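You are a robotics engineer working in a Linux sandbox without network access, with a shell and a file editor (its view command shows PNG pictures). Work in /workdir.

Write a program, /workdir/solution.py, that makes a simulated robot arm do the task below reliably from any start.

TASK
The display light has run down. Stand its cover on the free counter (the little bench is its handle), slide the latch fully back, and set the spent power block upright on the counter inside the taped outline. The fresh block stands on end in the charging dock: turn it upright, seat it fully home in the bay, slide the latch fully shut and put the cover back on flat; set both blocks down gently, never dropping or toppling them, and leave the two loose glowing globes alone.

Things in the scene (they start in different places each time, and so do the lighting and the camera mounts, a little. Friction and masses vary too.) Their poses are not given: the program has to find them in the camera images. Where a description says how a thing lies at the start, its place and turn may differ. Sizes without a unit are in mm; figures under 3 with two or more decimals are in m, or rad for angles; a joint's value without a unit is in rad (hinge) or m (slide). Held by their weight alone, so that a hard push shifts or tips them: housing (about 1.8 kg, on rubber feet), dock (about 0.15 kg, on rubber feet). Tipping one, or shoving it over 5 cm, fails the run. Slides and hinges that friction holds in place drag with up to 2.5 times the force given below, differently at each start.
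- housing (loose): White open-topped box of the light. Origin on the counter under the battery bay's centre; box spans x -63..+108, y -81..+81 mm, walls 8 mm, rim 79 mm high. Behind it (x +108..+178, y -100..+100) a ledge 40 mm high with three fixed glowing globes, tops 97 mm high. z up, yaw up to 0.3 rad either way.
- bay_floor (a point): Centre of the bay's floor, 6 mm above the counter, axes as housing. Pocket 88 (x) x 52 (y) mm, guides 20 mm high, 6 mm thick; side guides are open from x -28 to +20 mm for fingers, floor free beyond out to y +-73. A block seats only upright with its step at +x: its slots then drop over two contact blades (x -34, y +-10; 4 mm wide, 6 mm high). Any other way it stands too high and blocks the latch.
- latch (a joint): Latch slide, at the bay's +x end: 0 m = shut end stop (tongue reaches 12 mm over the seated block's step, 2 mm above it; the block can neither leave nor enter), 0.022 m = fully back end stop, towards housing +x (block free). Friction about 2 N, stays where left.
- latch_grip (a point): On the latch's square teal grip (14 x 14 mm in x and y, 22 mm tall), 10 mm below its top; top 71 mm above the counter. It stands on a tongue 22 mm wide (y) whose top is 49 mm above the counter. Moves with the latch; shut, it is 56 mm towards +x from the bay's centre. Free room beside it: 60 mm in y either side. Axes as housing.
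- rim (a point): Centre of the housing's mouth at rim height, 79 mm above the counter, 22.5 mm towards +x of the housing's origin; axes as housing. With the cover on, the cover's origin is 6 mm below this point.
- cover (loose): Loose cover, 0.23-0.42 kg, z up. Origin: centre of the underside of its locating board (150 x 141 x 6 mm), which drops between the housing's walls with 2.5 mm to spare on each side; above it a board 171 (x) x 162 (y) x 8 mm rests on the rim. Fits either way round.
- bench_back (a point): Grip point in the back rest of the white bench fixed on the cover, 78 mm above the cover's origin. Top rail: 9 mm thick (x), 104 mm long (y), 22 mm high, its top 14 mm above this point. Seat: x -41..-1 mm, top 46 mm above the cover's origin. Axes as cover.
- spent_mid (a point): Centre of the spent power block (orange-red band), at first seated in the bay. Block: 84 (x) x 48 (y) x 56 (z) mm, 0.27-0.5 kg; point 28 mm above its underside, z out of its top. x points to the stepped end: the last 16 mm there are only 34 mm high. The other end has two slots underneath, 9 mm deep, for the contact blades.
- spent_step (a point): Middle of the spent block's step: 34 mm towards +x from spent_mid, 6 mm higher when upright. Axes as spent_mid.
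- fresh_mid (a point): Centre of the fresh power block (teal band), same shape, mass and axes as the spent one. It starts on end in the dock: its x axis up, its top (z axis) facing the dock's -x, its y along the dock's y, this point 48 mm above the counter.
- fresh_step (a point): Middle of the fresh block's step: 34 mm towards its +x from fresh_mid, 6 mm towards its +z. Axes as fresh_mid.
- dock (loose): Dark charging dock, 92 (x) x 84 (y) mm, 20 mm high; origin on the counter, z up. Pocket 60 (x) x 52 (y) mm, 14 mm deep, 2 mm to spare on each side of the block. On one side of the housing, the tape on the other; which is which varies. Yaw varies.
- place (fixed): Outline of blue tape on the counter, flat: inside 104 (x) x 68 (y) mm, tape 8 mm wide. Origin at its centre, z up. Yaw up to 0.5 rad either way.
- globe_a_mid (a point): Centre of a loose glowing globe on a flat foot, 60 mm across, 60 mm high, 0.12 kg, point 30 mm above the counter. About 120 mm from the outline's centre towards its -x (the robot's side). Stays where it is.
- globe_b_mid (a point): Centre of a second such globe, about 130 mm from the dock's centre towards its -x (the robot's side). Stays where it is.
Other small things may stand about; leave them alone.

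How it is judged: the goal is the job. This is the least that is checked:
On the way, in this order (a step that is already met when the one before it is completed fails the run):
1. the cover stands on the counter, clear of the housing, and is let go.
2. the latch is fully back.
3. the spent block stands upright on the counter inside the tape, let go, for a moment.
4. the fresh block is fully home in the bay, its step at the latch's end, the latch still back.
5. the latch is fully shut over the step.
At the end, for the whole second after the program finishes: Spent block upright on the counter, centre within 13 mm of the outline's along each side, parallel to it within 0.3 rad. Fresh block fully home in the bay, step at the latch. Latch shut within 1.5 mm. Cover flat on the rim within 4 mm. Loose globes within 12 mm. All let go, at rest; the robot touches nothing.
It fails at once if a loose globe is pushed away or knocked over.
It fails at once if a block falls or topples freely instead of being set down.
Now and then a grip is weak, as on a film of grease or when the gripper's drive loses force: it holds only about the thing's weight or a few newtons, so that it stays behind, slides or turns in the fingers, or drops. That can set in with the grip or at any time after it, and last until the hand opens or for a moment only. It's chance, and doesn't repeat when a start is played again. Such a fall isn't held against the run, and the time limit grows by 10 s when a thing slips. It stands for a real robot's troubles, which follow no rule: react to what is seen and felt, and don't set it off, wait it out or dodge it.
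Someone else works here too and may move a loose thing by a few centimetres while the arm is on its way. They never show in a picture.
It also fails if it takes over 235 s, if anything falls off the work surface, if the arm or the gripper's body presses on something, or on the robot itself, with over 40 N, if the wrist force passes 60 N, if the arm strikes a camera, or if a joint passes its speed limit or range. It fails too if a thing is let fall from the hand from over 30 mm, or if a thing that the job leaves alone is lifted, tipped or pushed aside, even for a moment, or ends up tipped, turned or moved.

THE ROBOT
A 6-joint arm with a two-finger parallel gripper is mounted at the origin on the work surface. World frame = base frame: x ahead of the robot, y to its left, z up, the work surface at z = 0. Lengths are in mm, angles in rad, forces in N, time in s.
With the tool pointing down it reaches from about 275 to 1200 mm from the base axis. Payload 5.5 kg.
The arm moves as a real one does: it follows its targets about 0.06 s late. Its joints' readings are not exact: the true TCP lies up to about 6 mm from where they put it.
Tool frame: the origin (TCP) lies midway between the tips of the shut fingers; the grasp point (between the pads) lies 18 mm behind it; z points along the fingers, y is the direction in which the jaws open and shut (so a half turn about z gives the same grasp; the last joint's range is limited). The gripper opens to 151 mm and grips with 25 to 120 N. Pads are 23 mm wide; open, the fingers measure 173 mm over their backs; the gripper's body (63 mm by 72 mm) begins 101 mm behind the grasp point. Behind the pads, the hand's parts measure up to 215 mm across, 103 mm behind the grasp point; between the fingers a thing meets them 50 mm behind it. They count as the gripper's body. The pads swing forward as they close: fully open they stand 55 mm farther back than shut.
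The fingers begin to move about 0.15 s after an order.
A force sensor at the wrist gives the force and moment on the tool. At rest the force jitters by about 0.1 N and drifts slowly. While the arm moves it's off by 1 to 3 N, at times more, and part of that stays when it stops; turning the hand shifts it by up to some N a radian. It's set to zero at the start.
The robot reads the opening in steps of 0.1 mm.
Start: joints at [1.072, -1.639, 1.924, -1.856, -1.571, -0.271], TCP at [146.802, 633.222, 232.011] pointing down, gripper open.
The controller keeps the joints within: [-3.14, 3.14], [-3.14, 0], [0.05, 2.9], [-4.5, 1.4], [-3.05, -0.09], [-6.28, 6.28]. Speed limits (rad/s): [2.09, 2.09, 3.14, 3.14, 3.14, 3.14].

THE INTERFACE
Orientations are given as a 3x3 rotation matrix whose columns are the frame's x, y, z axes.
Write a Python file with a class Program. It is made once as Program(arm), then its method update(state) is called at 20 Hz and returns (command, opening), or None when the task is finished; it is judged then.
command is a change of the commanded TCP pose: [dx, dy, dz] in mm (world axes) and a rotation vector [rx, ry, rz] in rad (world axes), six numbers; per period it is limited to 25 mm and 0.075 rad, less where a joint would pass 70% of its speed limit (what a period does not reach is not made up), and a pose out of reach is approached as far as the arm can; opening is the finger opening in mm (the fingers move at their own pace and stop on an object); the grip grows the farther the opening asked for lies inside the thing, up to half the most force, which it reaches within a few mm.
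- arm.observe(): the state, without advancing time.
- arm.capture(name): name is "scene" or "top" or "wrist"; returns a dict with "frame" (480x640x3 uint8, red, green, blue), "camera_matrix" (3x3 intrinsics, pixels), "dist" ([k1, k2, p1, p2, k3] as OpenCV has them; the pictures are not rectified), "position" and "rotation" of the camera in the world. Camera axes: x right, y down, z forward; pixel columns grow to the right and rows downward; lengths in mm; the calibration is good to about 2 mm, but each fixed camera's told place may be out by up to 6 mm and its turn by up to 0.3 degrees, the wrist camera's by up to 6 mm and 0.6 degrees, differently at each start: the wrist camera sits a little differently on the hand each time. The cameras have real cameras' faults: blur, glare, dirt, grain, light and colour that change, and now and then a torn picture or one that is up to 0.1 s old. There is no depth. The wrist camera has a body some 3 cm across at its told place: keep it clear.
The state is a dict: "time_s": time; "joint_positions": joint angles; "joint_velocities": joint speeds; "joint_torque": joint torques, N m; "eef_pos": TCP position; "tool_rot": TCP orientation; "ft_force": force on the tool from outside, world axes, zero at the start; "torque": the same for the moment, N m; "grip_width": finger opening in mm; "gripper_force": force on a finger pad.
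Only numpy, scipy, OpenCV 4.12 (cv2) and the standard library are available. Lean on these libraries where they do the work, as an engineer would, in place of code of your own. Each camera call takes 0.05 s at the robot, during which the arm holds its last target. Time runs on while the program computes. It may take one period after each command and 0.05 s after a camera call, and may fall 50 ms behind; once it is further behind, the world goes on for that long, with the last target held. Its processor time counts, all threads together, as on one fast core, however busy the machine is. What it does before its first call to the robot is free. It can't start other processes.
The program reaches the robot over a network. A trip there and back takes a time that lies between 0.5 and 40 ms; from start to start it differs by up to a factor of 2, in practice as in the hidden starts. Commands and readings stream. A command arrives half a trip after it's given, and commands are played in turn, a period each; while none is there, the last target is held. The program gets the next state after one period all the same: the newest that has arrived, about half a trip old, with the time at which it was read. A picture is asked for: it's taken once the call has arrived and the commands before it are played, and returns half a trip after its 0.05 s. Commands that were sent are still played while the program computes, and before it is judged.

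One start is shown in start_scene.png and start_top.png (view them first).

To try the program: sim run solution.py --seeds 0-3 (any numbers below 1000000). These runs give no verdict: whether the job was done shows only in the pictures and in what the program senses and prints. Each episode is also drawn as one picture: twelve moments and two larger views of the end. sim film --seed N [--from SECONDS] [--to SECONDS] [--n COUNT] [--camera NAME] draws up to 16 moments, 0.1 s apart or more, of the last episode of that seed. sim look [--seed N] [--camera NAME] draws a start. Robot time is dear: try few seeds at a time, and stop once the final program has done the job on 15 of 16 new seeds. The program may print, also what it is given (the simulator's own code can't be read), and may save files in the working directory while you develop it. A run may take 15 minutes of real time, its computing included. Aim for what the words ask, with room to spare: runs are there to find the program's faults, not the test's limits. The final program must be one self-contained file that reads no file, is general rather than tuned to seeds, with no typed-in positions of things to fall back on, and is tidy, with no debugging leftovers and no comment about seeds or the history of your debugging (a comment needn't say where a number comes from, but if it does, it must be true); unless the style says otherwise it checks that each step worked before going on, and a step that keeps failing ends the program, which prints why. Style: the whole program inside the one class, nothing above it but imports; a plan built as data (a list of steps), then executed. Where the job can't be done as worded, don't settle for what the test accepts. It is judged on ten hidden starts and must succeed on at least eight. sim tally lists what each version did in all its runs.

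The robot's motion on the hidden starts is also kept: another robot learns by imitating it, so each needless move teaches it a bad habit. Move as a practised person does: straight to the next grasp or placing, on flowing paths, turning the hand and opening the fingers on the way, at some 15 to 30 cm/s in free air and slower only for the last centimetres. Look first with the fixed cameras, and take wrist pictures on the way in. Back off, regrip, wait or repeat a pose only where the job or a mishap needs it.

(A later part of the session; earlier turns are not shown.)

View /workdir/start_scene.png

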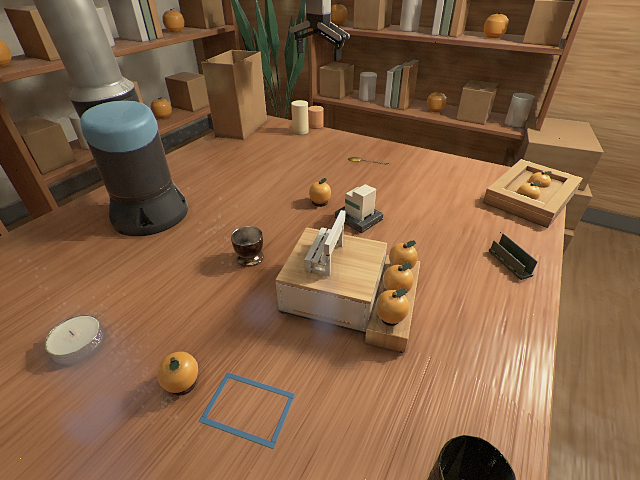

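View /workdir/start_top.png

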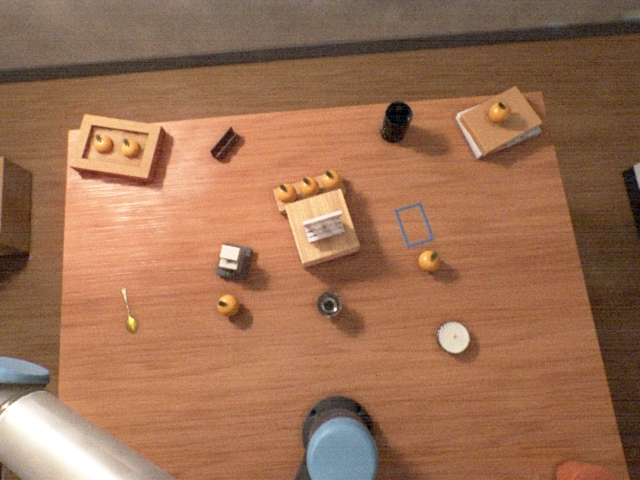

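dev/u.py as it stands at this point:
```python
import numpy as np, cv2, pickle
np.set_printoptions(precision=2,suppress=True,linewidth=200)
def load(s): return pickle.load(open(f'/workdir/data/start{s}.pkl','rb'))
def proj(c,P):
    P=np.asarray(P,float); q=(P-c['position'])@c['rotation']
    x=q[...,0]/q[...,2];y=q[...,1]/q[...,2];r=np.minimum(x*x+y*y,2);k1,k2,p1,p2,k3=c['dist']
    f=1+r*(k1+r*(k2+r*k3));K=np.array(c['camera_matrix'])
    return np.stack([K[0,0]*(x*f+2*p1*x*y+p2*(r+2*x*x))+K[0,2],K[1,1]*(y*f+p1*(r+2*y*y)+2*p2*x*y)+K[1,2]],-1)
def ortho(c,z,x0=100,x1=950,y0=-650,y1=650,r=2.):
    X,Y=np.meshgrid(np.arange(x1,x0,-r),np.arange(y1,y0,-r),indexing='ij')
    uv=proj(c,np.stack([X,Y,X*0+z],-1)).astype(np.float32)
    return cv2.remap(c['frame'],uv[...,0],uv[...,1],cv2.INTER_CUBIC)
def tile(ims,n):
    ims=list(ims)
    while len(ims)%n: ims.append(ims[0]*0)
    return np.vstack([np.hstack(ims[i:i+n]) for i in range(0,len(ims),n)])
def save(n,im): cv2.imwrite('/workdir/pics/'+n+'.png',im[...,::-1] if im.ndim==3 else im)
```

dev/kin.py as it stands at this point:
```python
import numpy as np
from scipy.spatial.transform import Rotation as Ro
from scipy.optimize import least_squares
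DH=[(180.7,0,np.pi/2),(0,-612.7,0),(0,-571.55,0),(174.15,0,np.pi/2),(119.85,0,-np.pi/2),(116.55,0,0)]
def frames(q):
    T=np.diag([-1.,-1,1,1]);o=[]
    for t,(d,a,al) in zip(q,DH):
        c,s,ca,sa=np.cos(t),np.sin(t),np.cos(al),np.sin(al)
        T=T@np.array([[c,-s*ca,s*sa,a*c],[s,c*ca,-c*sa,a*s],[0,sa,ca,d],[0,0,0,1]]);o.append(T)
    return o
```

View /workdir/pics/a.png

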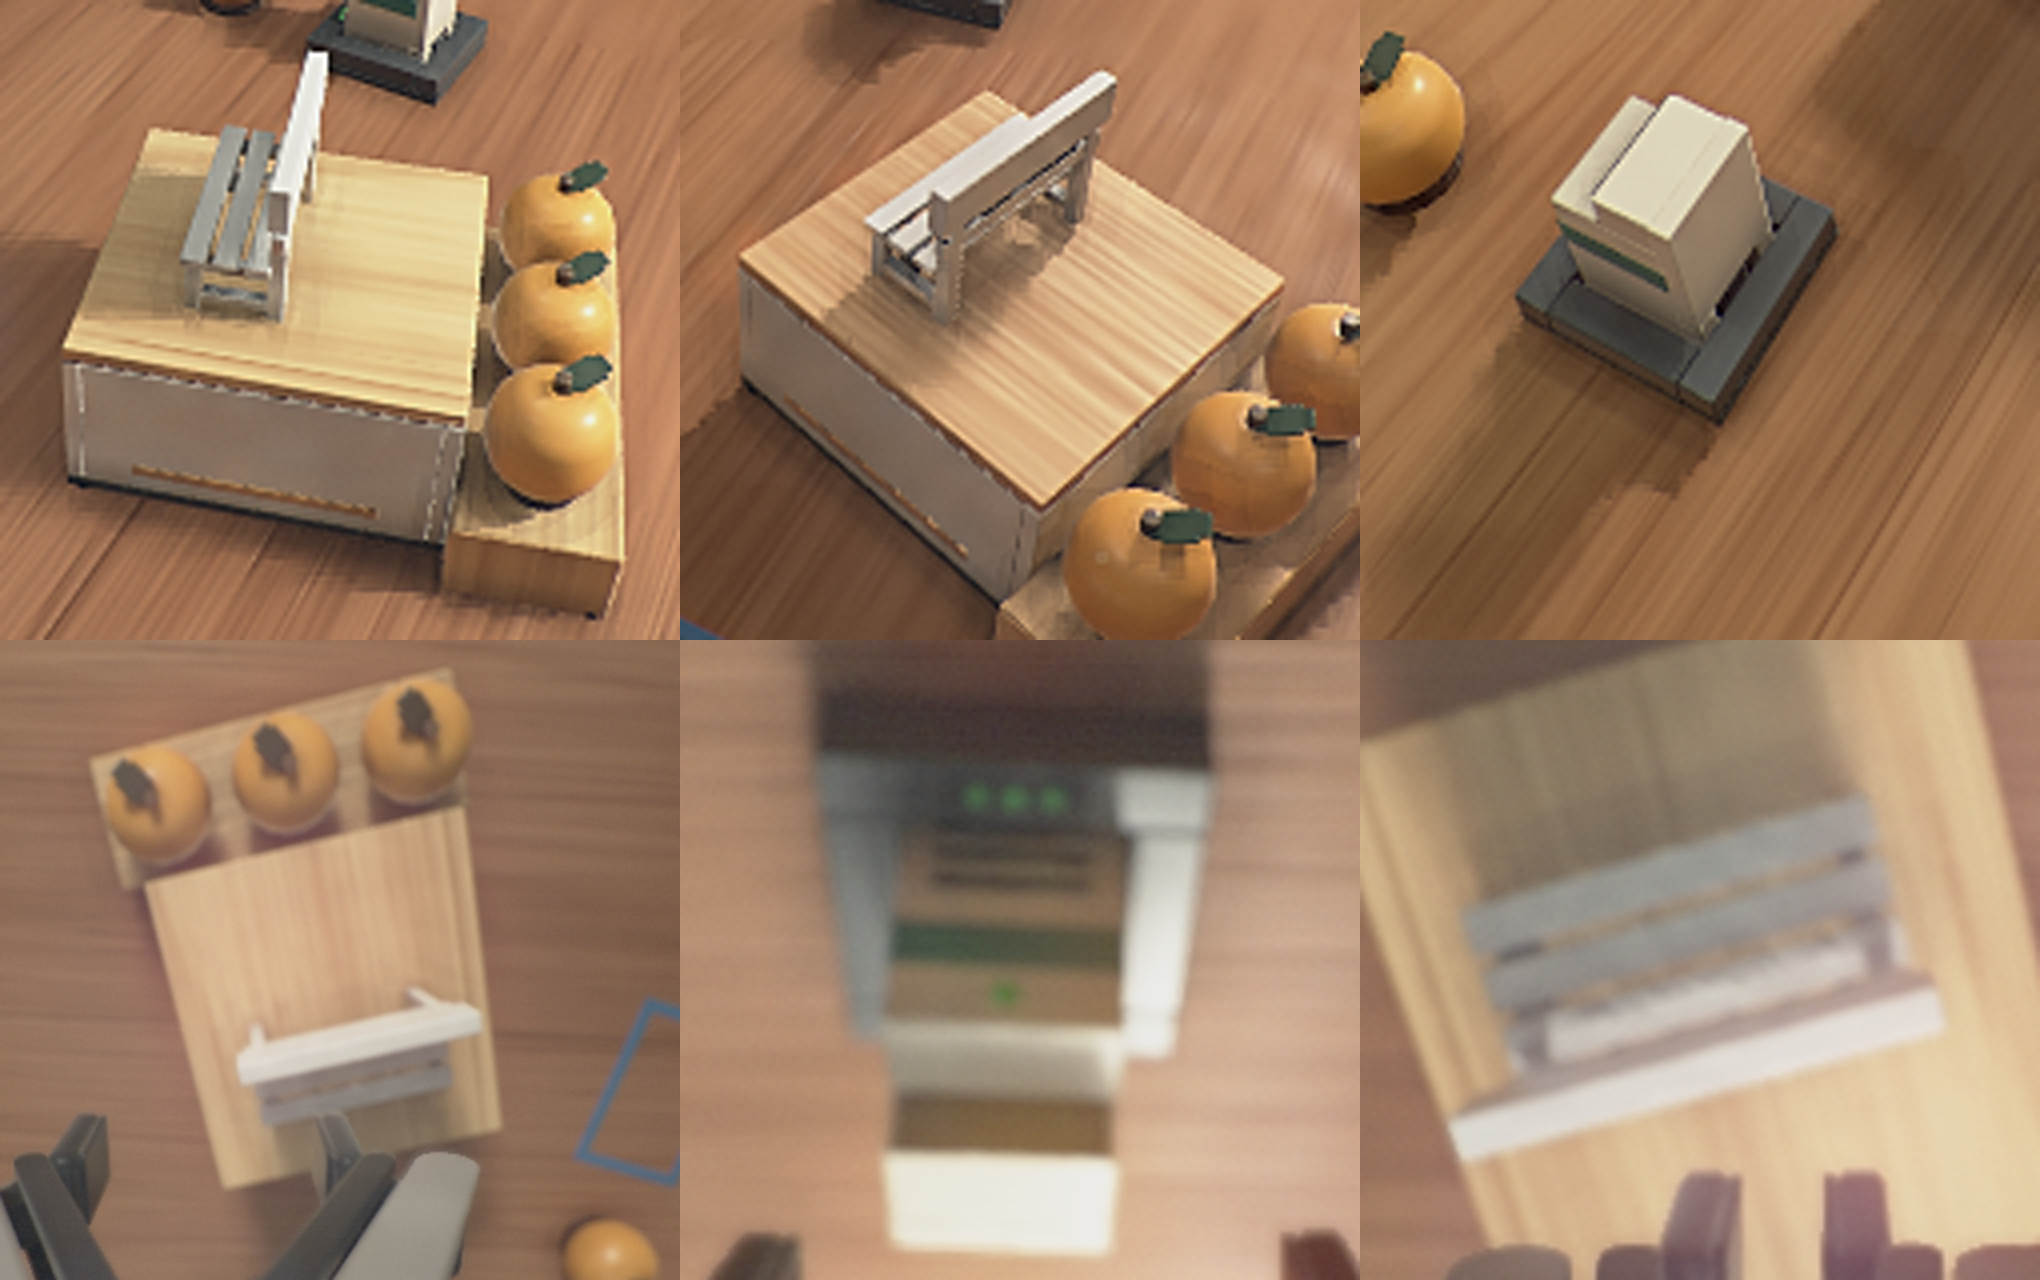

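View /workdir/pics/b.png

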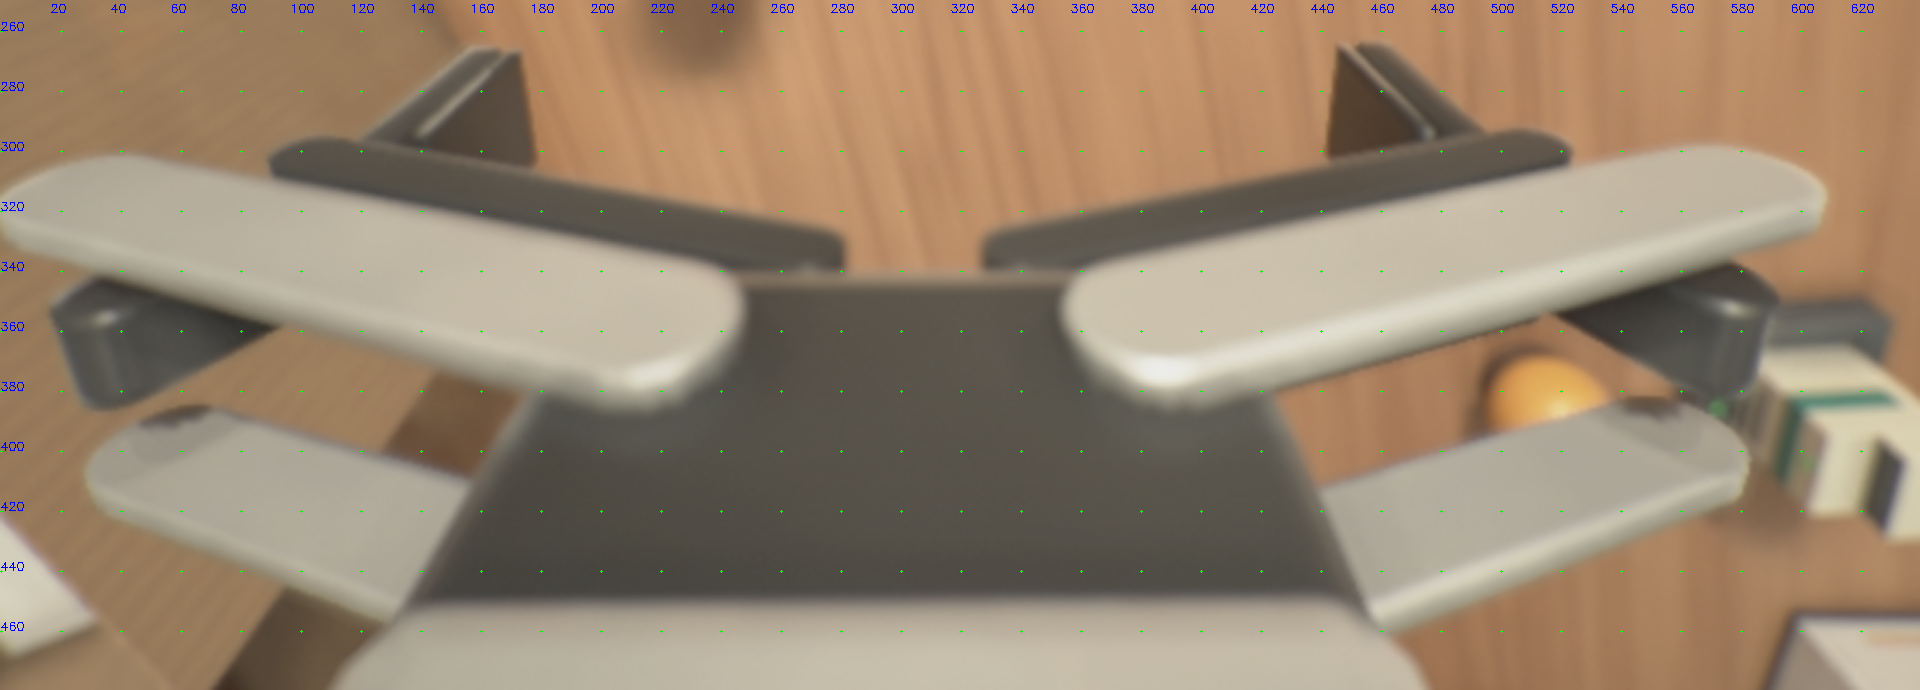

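```bash
cd /workdir/dev; cat > vis.txt <<'E'
    # ------------------------------------------------------------------ geometry

    @staticmethod
    def pose(xyz=(0, 0, 0), yaw=0.0, pitch=0.0, roll=0.0):
        T = np.eye(4)
        T[:3, :3] = Rotation.from_euler("ZYX", [yaw, pitch, roll]).as_matrix()
        T[:3, 3] = xyz
        return T

    @staticmethod
    def moved(T, shift=(0, 0, 0), turn=(0, 0, 0), pivot=None):
        """T turned about a pivot (its own origin by default), then shifted; world axes."""
        pivot = T[:3, 3] if pivot is None else pivot
        R = cv2.Rodrigues(np.array(turn, float))[0]
        out = np.eye(4)
        out[:3, :3] = R @ T[:3, :3]
        out[:3, 3] = pivot + R @ (T[:3, 3] - pivot) + shift
        return out

    @staticmethod
    def apply(T, points):
        return np.asarray(points, float) @ T[:3, :3].T + T[:3, 3]

    @staticmethod
    def gap(A, B):
        """Shift and rotation vector that take pose A to pose B."""
        return B[:3, 3] - A[:3, 3], Rotation.from_matrix(B[:3, :3] @ A[:3, :3].T).as_rotvec()

    @staticmethod
    def yaw_of(T):
        return np.arctan2(-T[0, 1], T[1, 1])

    @staticmethod
    def span(reach, step):
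        n = int(round(reach / step))
        return np.arange(-n, n + 1) * step

    @staticmethod
    def grid(xs, ys, zs=(0,)):
        return np.stack(np.meshgrid(xs, ys, zs, indexing="ij"), -1).reshape(-1, 3).astype(float)

    # -------------------------------------------------------------------- shapes

    @classmethod
    def box_edges(cls, box):
        """The edges of a box given as its ranges in x, y and z."""
        corners = np.unique(cls.grid(*box), axis=0)
        return [(a, b) for a, b in combinations(corners, 2) if np.count_nonzero(a != b) == 1]

    @classmethod
    def shape(cls, boxes=(), edges=(), solids=(), balls=(), spacing=5.0):
        """Edge samples of a thing. Boxes show edges and hide others; solids only hide."""
        points, tangents = [], []
        for a, b in [e for box in boxes for e in cls.box_edges(box)] + list(edges):
            along = np.subtract(b, a)
            n = max(1, int(round(norm(along) / spacing)))
            points += [a + along * (i + 0.5) / n for i in range(n)]
            tangents += [along / norm(along)] * n
        return SimpleNamespace(points=np.array(points), tangents=np.array(tangents), balls=balls,
                               solids=np.array([*boxes, *solids], float).reshape(-1, 3, 2))

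    def hidden(self, points, eye, shape, T):
        """Which of the points the thing at pose T hides from the eye."""
        start = (eye - T[:3, 3]) @ T[:3, :3]
        rays = (points - eye) @ T[:3, :3] + 1e-9
        low = (shape.solids[:, None, :, 0] + 0.4 - start) / rays
        high = (shape.solids[:, None, :, 1] - 0.4 - start) / rays
        enter, leave = np.minimum(low, high).max(2), np.maximum(low, high).min(2)
        out = ((enter < leave) & (enter < 1) & (leave > 0)).any(0)
        for centre, radius in shape.balls:
            nearest = np.clip(rays @ (centre - start) / (rays ** 2).sum(1), 0, 1)
            out |= norm(start + rays * nearest[:, None] - centre, axis=1) < radius - 1
        return out

    def outline(self, view, shape, T, others=()):
        """World points on the thing's edges that the view sees, and their normals in the picture."""
        eye = view.pose[:3, 3]
        points, tangents = [self.apply(T, shape.points)], [shape.tangents @ T[:3, :3].T]
        for centre, radius in shape.balls:
            centre = self.apply(T, centre)
            u, v = np.linalg.svd((centre - eye)[None])[2][1:]
            angle = np.linspace(0, 2 * np.pi, 24, endpoint=False)[:, None]
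            points.append(centre + radius * (u * np.cos(angle) + v * np.sin(angle)))
            tangents.append(v * np.cos(angle) - u * np.sin(angle))
        points, tangents = np.vstack(points), np.vstack(tangents)
        pixels = self.project(view, points)
        along = self.project(view, points + tangents) - pixels
        length = norm(along, axis=1)
        keep = (self.sample(view.clear, pixels[None])[0] == 255) & (length > 0.25 * np.median(length))
        for other, where in [(shape, T), *others]:
            keep[keep] = ~self.hidden(points[keep], eye, other, where)
        return points[keep], along[keep, ::-1] * (1, -1) / length[keep, None]

    # ------------------------------------------------------------------ pictures

    @staticmethod
    def project(view, points):
        q = (points - view.pose[:3, 3]) @ view.pose[:3, :3] @ view.K.T
        return q[..., :2] / np.maximum(q[..., 2:], 10.0)

    @staticmethod
    def sample(image, pixels):
        return cv2.remap(image, pixels.astype(np.float32), None, cv2.INTER_LINEAR)

    def picture(self, name):
        """A rectified picture as brightness and colour, with the camera's pose."""
        shot = self.arm.capture(name)
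        K = np.array(shot["camera_matrix"])
        if name not in self.lenses:
            self.lenses[name] = cv2.initUndistortRectifyMap(
                K, np.array(shot["dist"]), None, K, (640, 480), cv2.CV_16SC2)
        rgb = cv2.remap(shot["frame"], *self.lenses[name], cv2.INTER_LINEAR, borderMode=cv2.BORDER_REPLICATE)
        image = cv2.GaussianBlur(cv2.transform(rgb.astype(np.float32), self.CHANNELS), (5, 5),
                                 1.0 if name == "wrist" else 0.7)
        view = SimpleNamespace(name=name, K=K, image=image, pose=np.eye(4), field=None,
                               clear=np.zeros((480, 640), np.uint8))
        view.pose[:3, :3], view.pose[:3, 3] = shot["rotation"], shot["position"]
        view.clear[6:-6, 6:-6] = 255
        if name == "wrist" and self.mount is not None:
            view.tool = view.pose @ inv(self.told_mount)
            view.pose = view.tool @ self.mount
            for part in self.hand_parts(self.state["grip_width"]):
                pixels = self.project(view, self.apply(view.tool, part)).astype(np.int32)
                cv2.fillConvexPoly(view.clear, cv2.convexHull(pixels), 0)
        return view

    def pad_setback(self, opening):
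        return self.LINK - np.sqrt(self.LINK ** 2 - (opening / 2) ** 2)

    def hand_parts(self, opening):
        """Corners of convex pieces that enclose the hand, in the tool frame."""
        swing = np.array([0, opening / 2, -self.pad_setback(opening)])
        pad = self.grid((-13, 13), (-1.5, 13), (-45, 2)) + swing
        links = np.vstack([self.grid((-22, 22), (5, 36), (-60, -42)) + swing,
                           self.grid((-22, 22), (3, 31), (-145, -118))])
        return [self.grid((-22, 20), (-33, 33), (-200, -118)), pad, links, pad * (1, -1, 1), links * (1, -1, 1)]

    def edge_field(self, view):
        """Edge strength (0 to 1) times cosine and sine of twice the edge normal's angle."""
        if view.field is None:
            view.scale = 0.5 if view.name == "wrist" else 1.0
            image = cv2.pyrDown(view.image) if view.scale < 1 else view.image
            gx, gy = (cv2.Sobel(image, -1, dx, 1 - dx, scale=0.125) for dx in (1, 0))
            xx, xy, yy = (cv2.transform(g, np.ones((1, 3))) for g in (gx * gx, gx * gy, gy * gy))
            strength = np.sqrt(xx + yy) + 1e-3
            weight = 1 / (strength * (strength + 2 + 2 * np.median(strength[::8, ::8])))
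            field = cv2.merge([(xx - yy) * weight, 2 * xy * weight])
            view.field = cv2.GaussianBlur(field, (5, 5), 0.8) - cv2.blur(field, (21, 21))
        return view.field

    def search(self, views, shape, poses, shifts, others=()):
        """Of all the poses under all the shifts, the one whose edges the views show best, and its score."""
        best = (-np.inf, poses[0])
        for T in poses:
            score = np.zeros(len(shifts))
            for view in views:
                points, normals = self.outline(view, shape, T, others)
                if len(points) < 10:
                    continue
                stride = 1 + len(points) // 110
                points, (nx, ny) = points[::stride], normals[::stride].T
                field = self.edge_field(view)
                P = view.pose[:3, :3] @ view.K.T * (view.scale, view.scale, 1)
                a, b = np.float32(shifts @ P), np.float32((points - view.pose[:3, 3]) @ P)
                u, v, w = (np.add.outer(a[:, i], b[:, i]) for i in range(3))
                seen = cv2.remap(field, u / w, v / w, cv2.INTER_NEAREST).reshape(len(shifts), -1)
                score += seen @ np.float32(np.c_[nx * nx - ny * ny, 2 * nx * ny].ravel()) / (len(points) + 10)
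            i = score.argmax()
            if score[i] / len(views) > best[0]:
                best = (score[i] / len(views), self.moved(T, shifts[i]))
        return best

    def nearest_edges(self, view, pixels, normals, reach):
        """Offset along each normal to the picture's nearest clear edge, and how sure it is (0 to 1)."""
        steps = np.arange(-reach - 2, reach + 3)
        line = pixels[:, None] + steps[:, None] * normals[:, None]
        aside = normals[:, None, ::-1] * (1.5, -1.5)
        profile = sum(self.sample(view.image, line + k * aside) for k in (-1, 0, 1)) / 3
        slope = norm(profile[:, 2:] - profile[:, :-2], axis=2) / 2
        peaks = slope[:, 1:-1] * (slope[:, 1:-1] >= np.maximum(slope[:, :-2], slope[:, 2:]))
        i = (peaks / (peaks + 5) * np.exp(-0.5 * (steps[2:-2] / reach) ** 2)).argmax(1)
        rows = np.arange(len(i))
        before, at, after = (slope[rows, i + k] for k in range(3))
        vertex = np.clip(0.5 * (before - after) / np.minimum(before - 2 * at + after, -1e-6), -1, 1)
        return i - reach + vertex, peaks[rows, i] ** 2 / (peaks[rows, i] ** 2 + 6)

    def fit(self, view, shape, T, spread, others=(), pivot=None):
        """Pose near T that lays the thing's edges on the picture's, and the share of them that agree.

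        spread is how far the pose may stray, as world shift and turn about the pivot."""
        pivot = T[:3, 3] if pivot is None else pivot
        points, normals = self.outline(view, shape, T, others)
        if len(points) < 10:
            return T, 0.0

        def pixels(x):
            return self.project(view, self.apply(self.moved(np.eye(4), *np.split(x * spread, 2), pivot), points))

        x = np.zeros(6)
        J = np.stack([((pixels(0.01 * e) - pixels(x)) * normals).sum(1) / 0.01 for e in np.eye(6)], 1)
        for reach, tolerance in ((5, 2.0), (3, 1.0), (2, 0.7)):
            offset, sure = self.nearest_edges(view, pixels(x), normals, reach)
            dx = np.zeros(6)
            for _ in range(5):
                weight = sure / (1 + ((offset - J @ dx) / tolerance) ** 2) ** 2
                dx = np.linalg.solve(J.T * weight @ J + 2 * np.eye(6), J.T @ (weight * offset) - 2 * x)
            x += dx
        agree = np.mean(sure * (np.abs(offset - J @ dx) < 1.2))
        return self.moved(T, *np.split(x * spread, 2), pivot), agree
E
cat > core.py <<'E'
from itertools import combinations
from types import SimpleNamespace
import cv2, numpy as np
from numpy.linalg import inv, norm
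from scipy.spatial.transform import Rotation
exec("class V:\n    LINK=80.\n    CHANNELS=np.array([[.3,.5,.2],[.9,0,-.9],[.6,-1.2,.6]])\n"+open('/workdir/dev/vis.txt').read())
def mk(P,shot,name,w=151):
    P.arm=SimpleNamespace(capture=lambda n:shot);P.state={'grip_width':w}
    v=P.picture(name);v.rgb=cv2.undistort(shot['frame'],v.K,np.array(shot['dist']));return v
def new():
    P=V();P.lenses={};P.mount=None;return P
def draw(P,v,items,k=3,size=None):
    uv=np.vstack([P.project(v,P.outline(v,s,T,[o for o in items if o[0] is not s])[0]) for s,T in items])
    im=cv2.resize(v.rgb,None,fx=k,fy=k,interpolation=cv2.INTER_CUBIC)
    for p in uv: cv2.circle(im,tuple(np.round((p+.5)*k-.5).astype(int).tolist()),1,(0,255,0),-1)
    if size:
        c=(uv.min(0)+uv.max(0))/2*k if len(uv) else (320*k,240*k)
        im=cv2.getRectSubPix(im,size,tuple(map(float,np.round(c))))
    return im
E
cat > bundle.py <<'E'
from u import *; from core import *; from kin import *
import time
P=new()
def cov(g): # rail x, seat x0,x1, seat half y
    return P.shape([((-85.5,85.5),(-81,81),(6,14)),((g[0]-4.5,g[0]+4.5),(-52,52),(70,92)),((g[1],g[1]+40),(-g[2],g[2]),(41,46))],spacing=4.63)
def hous(g):
    return P.shape([((-63,108),(-81,81),(3,79)),((108,178),(-100,100),(3,40))],balls=[((g[0],y*g[1],g[2]),g[3]) for y in(-1,0,1)])
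prof=[(-42,-28),(42,-28),(42,6),(26,6),(26,28),(-42,28)]
blk=P.shape(edges=[((a[0],y,a[1]),(b[0],y,b[1])) for a,b in zip(prof,prof[1:]+prof[:1]) for y in(-24,24)]+[((x,-24,z),(x,24,z)) for x,z in prof],solids=[((-42,26),(-24,24),(-28,28)),((-42,42),(-24,24),(-28,6))],spacing=3)
tape=P.shape(edges=P.box_edges(((-52,52),(-34,34),(0,)))+P.box_edges(((-60,60),(-42,42),(0,))))
if __name__=='__main__':
  L,tr=pickle.load(open('../data/calib.pkl','rb'))
  S=[l for l in L if l['tag']!='mov']
  told=inv(np.r_[np.c_[S[0]['st']['tool_rot'],S[0]['st']['eef_pos']],[[0,0,0,1]]])@mk(P,S[0]['wrist'],'wrist').pose
  fx=[mk(P,S[0][n],n) for n in('top','scene')]
  g=np.array([0,-41,50,143,66,69,28.])
  sh=P.grid(P.span(80,4),P.span(80,4))
  H=P.search(fx,hous(g[3:]),[P.pose((560,0,0),y) for y in P.span(.35,.03)],sh)
  B=P.search(fx,blk,[P.pose((500,300,48),y,-np.pi/2) for y in P.span(.5,.05)],sh)
  Tp=P.search(fx,tape,[P.pose((500,-260,0),y) for y in P.span(.5,.05)],sh)
  C=P.search(fx,cov(g),[P.pose((560,0,73),y) for y in P.span(.35,.03)],sh)
  for a in (H,C,B,Tp): print(a[0],a[1][:3,3],P.yaw_of(a[1]))
  P.told_mount=told;P.mount=P.moved(told,(2,0,3))
  W=[mk(P,l['wrist'],'wrist',l['st']['grip_width']) for l in S[1:]]
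  Q=[l['st']['joint_positions'] for l in S[1:]]
  H0=C[1]@P.pose((-22.5,0,-73))
  def unpack(x):
    gg=g+x[21:28]
    mv=lambda T,d:P.moved(T,(d[0],d[1],0),(0,0,d[2]*.01))
    h=mv(H0,x[:3])
    items=[(hous(gg[3:]),h),(cov(gg),h@P.pose((22.5+x[28],x[29],73))),(blk,mv(B[1],x[3:6])),(tape,mv(Tp[1],x[6:9]))]
    M=P.moved(told,x[9:12],x[12:15]*.005)
    for v,q in zip(W,Q): v.pose=frames(q+x[15:21]*.002)[-1]@inv(frames(q)[-1])@v.tool@M
    return items,M
  def allpts(v,s,T):
    pts=[P.apply(T,s.points)]
    for c,r in s.balls:
        c=P.apply(T,c);u,w=np.linalg.svd((c-v.pose[:3,3])[None])[2][1:];a=np.linspace(0,2*np.pi,24,endpoint=False)[:,None]
        pts.append(c+r*(u*np.cos(a)+w*np.sin(a)))
    return np.vstack(pts)
  x=np.zeros(30);x[9:12]=(2,0,3)
  for reach in (8,6,5,4,3,2,2):
    items,M=unpack(x);obs=[]
    for v in W:
        for k,(s,T) in enumerate(items):
            p,n=P.outline(v,s,T,[o for o in items if o[0] is not s])
            if len(p)<10: continue
            A=allpts(v,s,T);idx=norm(A[None]-p[:,None],axis=2).argmin(1)
            uv=P.project(v,p);o,su=P.nearest_edges(v,uv,n,reach);obs.append((v,k,idx,n,uv+n*o[:,None],su))
    def f(x):
        it,_=unpack(x)
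        return np.concatenate([((P.project(v,allpts(v,*it[k])[idx])-t)*n).sum(1)*su for v,k,idx,n,t,su in obs]+[x[9:12]/30]+[x[12:21]/8]*100)
    r=least_squares(f,x,loss='cauchy',f_scale=reach/4,diff_step=None,max_nfev=8);x=r.x
    print(reach,np.median(abs(r.fun)),x[:9],'mount',x[9:15],'q',x[15:21],'g',g+x[21:28],x[28:])
  items,M=unpack(x);pickle.dump((told,M),open('../data/mount1.pkl','wb'))
  save('a',tile([draw(P,W[i],items,1.5) for i in (1,2,3,7)],2))
E
python3 bundle.py
```

View /workdir/pics/a.png

```text
0.32238271832466125 [556. -20.   0.] 0.26999999999999996
0.2715591564774513 [576.  -8.  73.] 0.26999999999999996
0.2344437837600708 [520. 292.  48.] -0.04999999999999999
0.3601491302251816 [ 516. -268.    0.] -0.25
8 0.650811302961214 [ 0.91  1.83  0.53  1.04 -3.54 -1.54  0.6   0.11  0.73] mount [ 1.51  0.83  1.98 -1.4   0.84  0.3 ] q [ 1.62  1.52  1.27 -0.26 -1.22  0.25] g [ -0.31 -41.83  51.94 140.56  66.13  68.88  27.49] [0.04 0.27]
6 0.2965629341773197 [ 1.08  0.62  0.21  1.77 -5.34 -2.16  0.22 -2.16  1.07] mount [ 0.75  2.1   0.7  -1.19  1.43  0.29] q [-0.    2.07  1.83 -0.95 -1.48  0.13] g [ -0.09 -41.7   52.94 138.68  66.66  70.13  28.09] [-0.28 -1.46]
5 0.260586677970825 [ 1.35  1.09  0.07  1.8  -4.84 -2.15  0.43 -1.91  0.98] mount [ 0.92  2.6   0.48 -1.03  1.38  0.27] q [-0.    1.67  2.13 -1.3  -1.22  0.11] g [ -0.14 -41.9   54.29 137.69  67.38  70.82  29.  ] [-0.42 -2.58]
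4 0.2373873788840895 [ 1.36  1.    0.01  1.76 -4.8  -2.15  0.43 -1.88  0.98] mount [ 0.98  2.65  0.44 -1.02  1.36  0.24] q [ 0.02  1.64  2.15 -1.28 -1.22  0.11] g [ -0.2  -41.92  54.37 137.65  67.39  70.83  29.08] [-0.43 -2.75]
3 0.19869723635223943 [ 1.29  1.04 -0.07  1.72 -4.78 -2.15  0.39 -1.88  0.96] mount [ 1.15  2.76  0.45 -0.98  1.26  0.22] q [-0.04  1.58  2.18 -1.26 -1.18  0.12] g [ -0.26 -41.98  54.4  137.64  67.48  70.9   29.28] [-0.41 -2.82]
2 0.14376750515833406 [ 0.85  1.65 -0.09  1.26 -4.47 -2.05  0.32 -1.35  1.01] mount [ 1.53  2.99  0.66 -0.87  1.02  0.14] q [-0.    1.44  2.31 -1.07 -0.98  0.06] g [ -0.21 -41.98  53.76 137.46  67.99  71.64  29.48] [-0.31 -2.73]
2 0.1286259866197765 [ 0.58  1.94 -0.09  1.05 -4.51 -1.98  0.23 -1.21  1.04] mount [ 1.53  2.99  0.75 -0.87  1.    0.11] q [ 0.    1.4   2.4  -1.03 -0.98  0.04] g [ -0.18 -41.94  53.39 136.78  69.2   72.28  29.41] [-0.26 -2.76]
```

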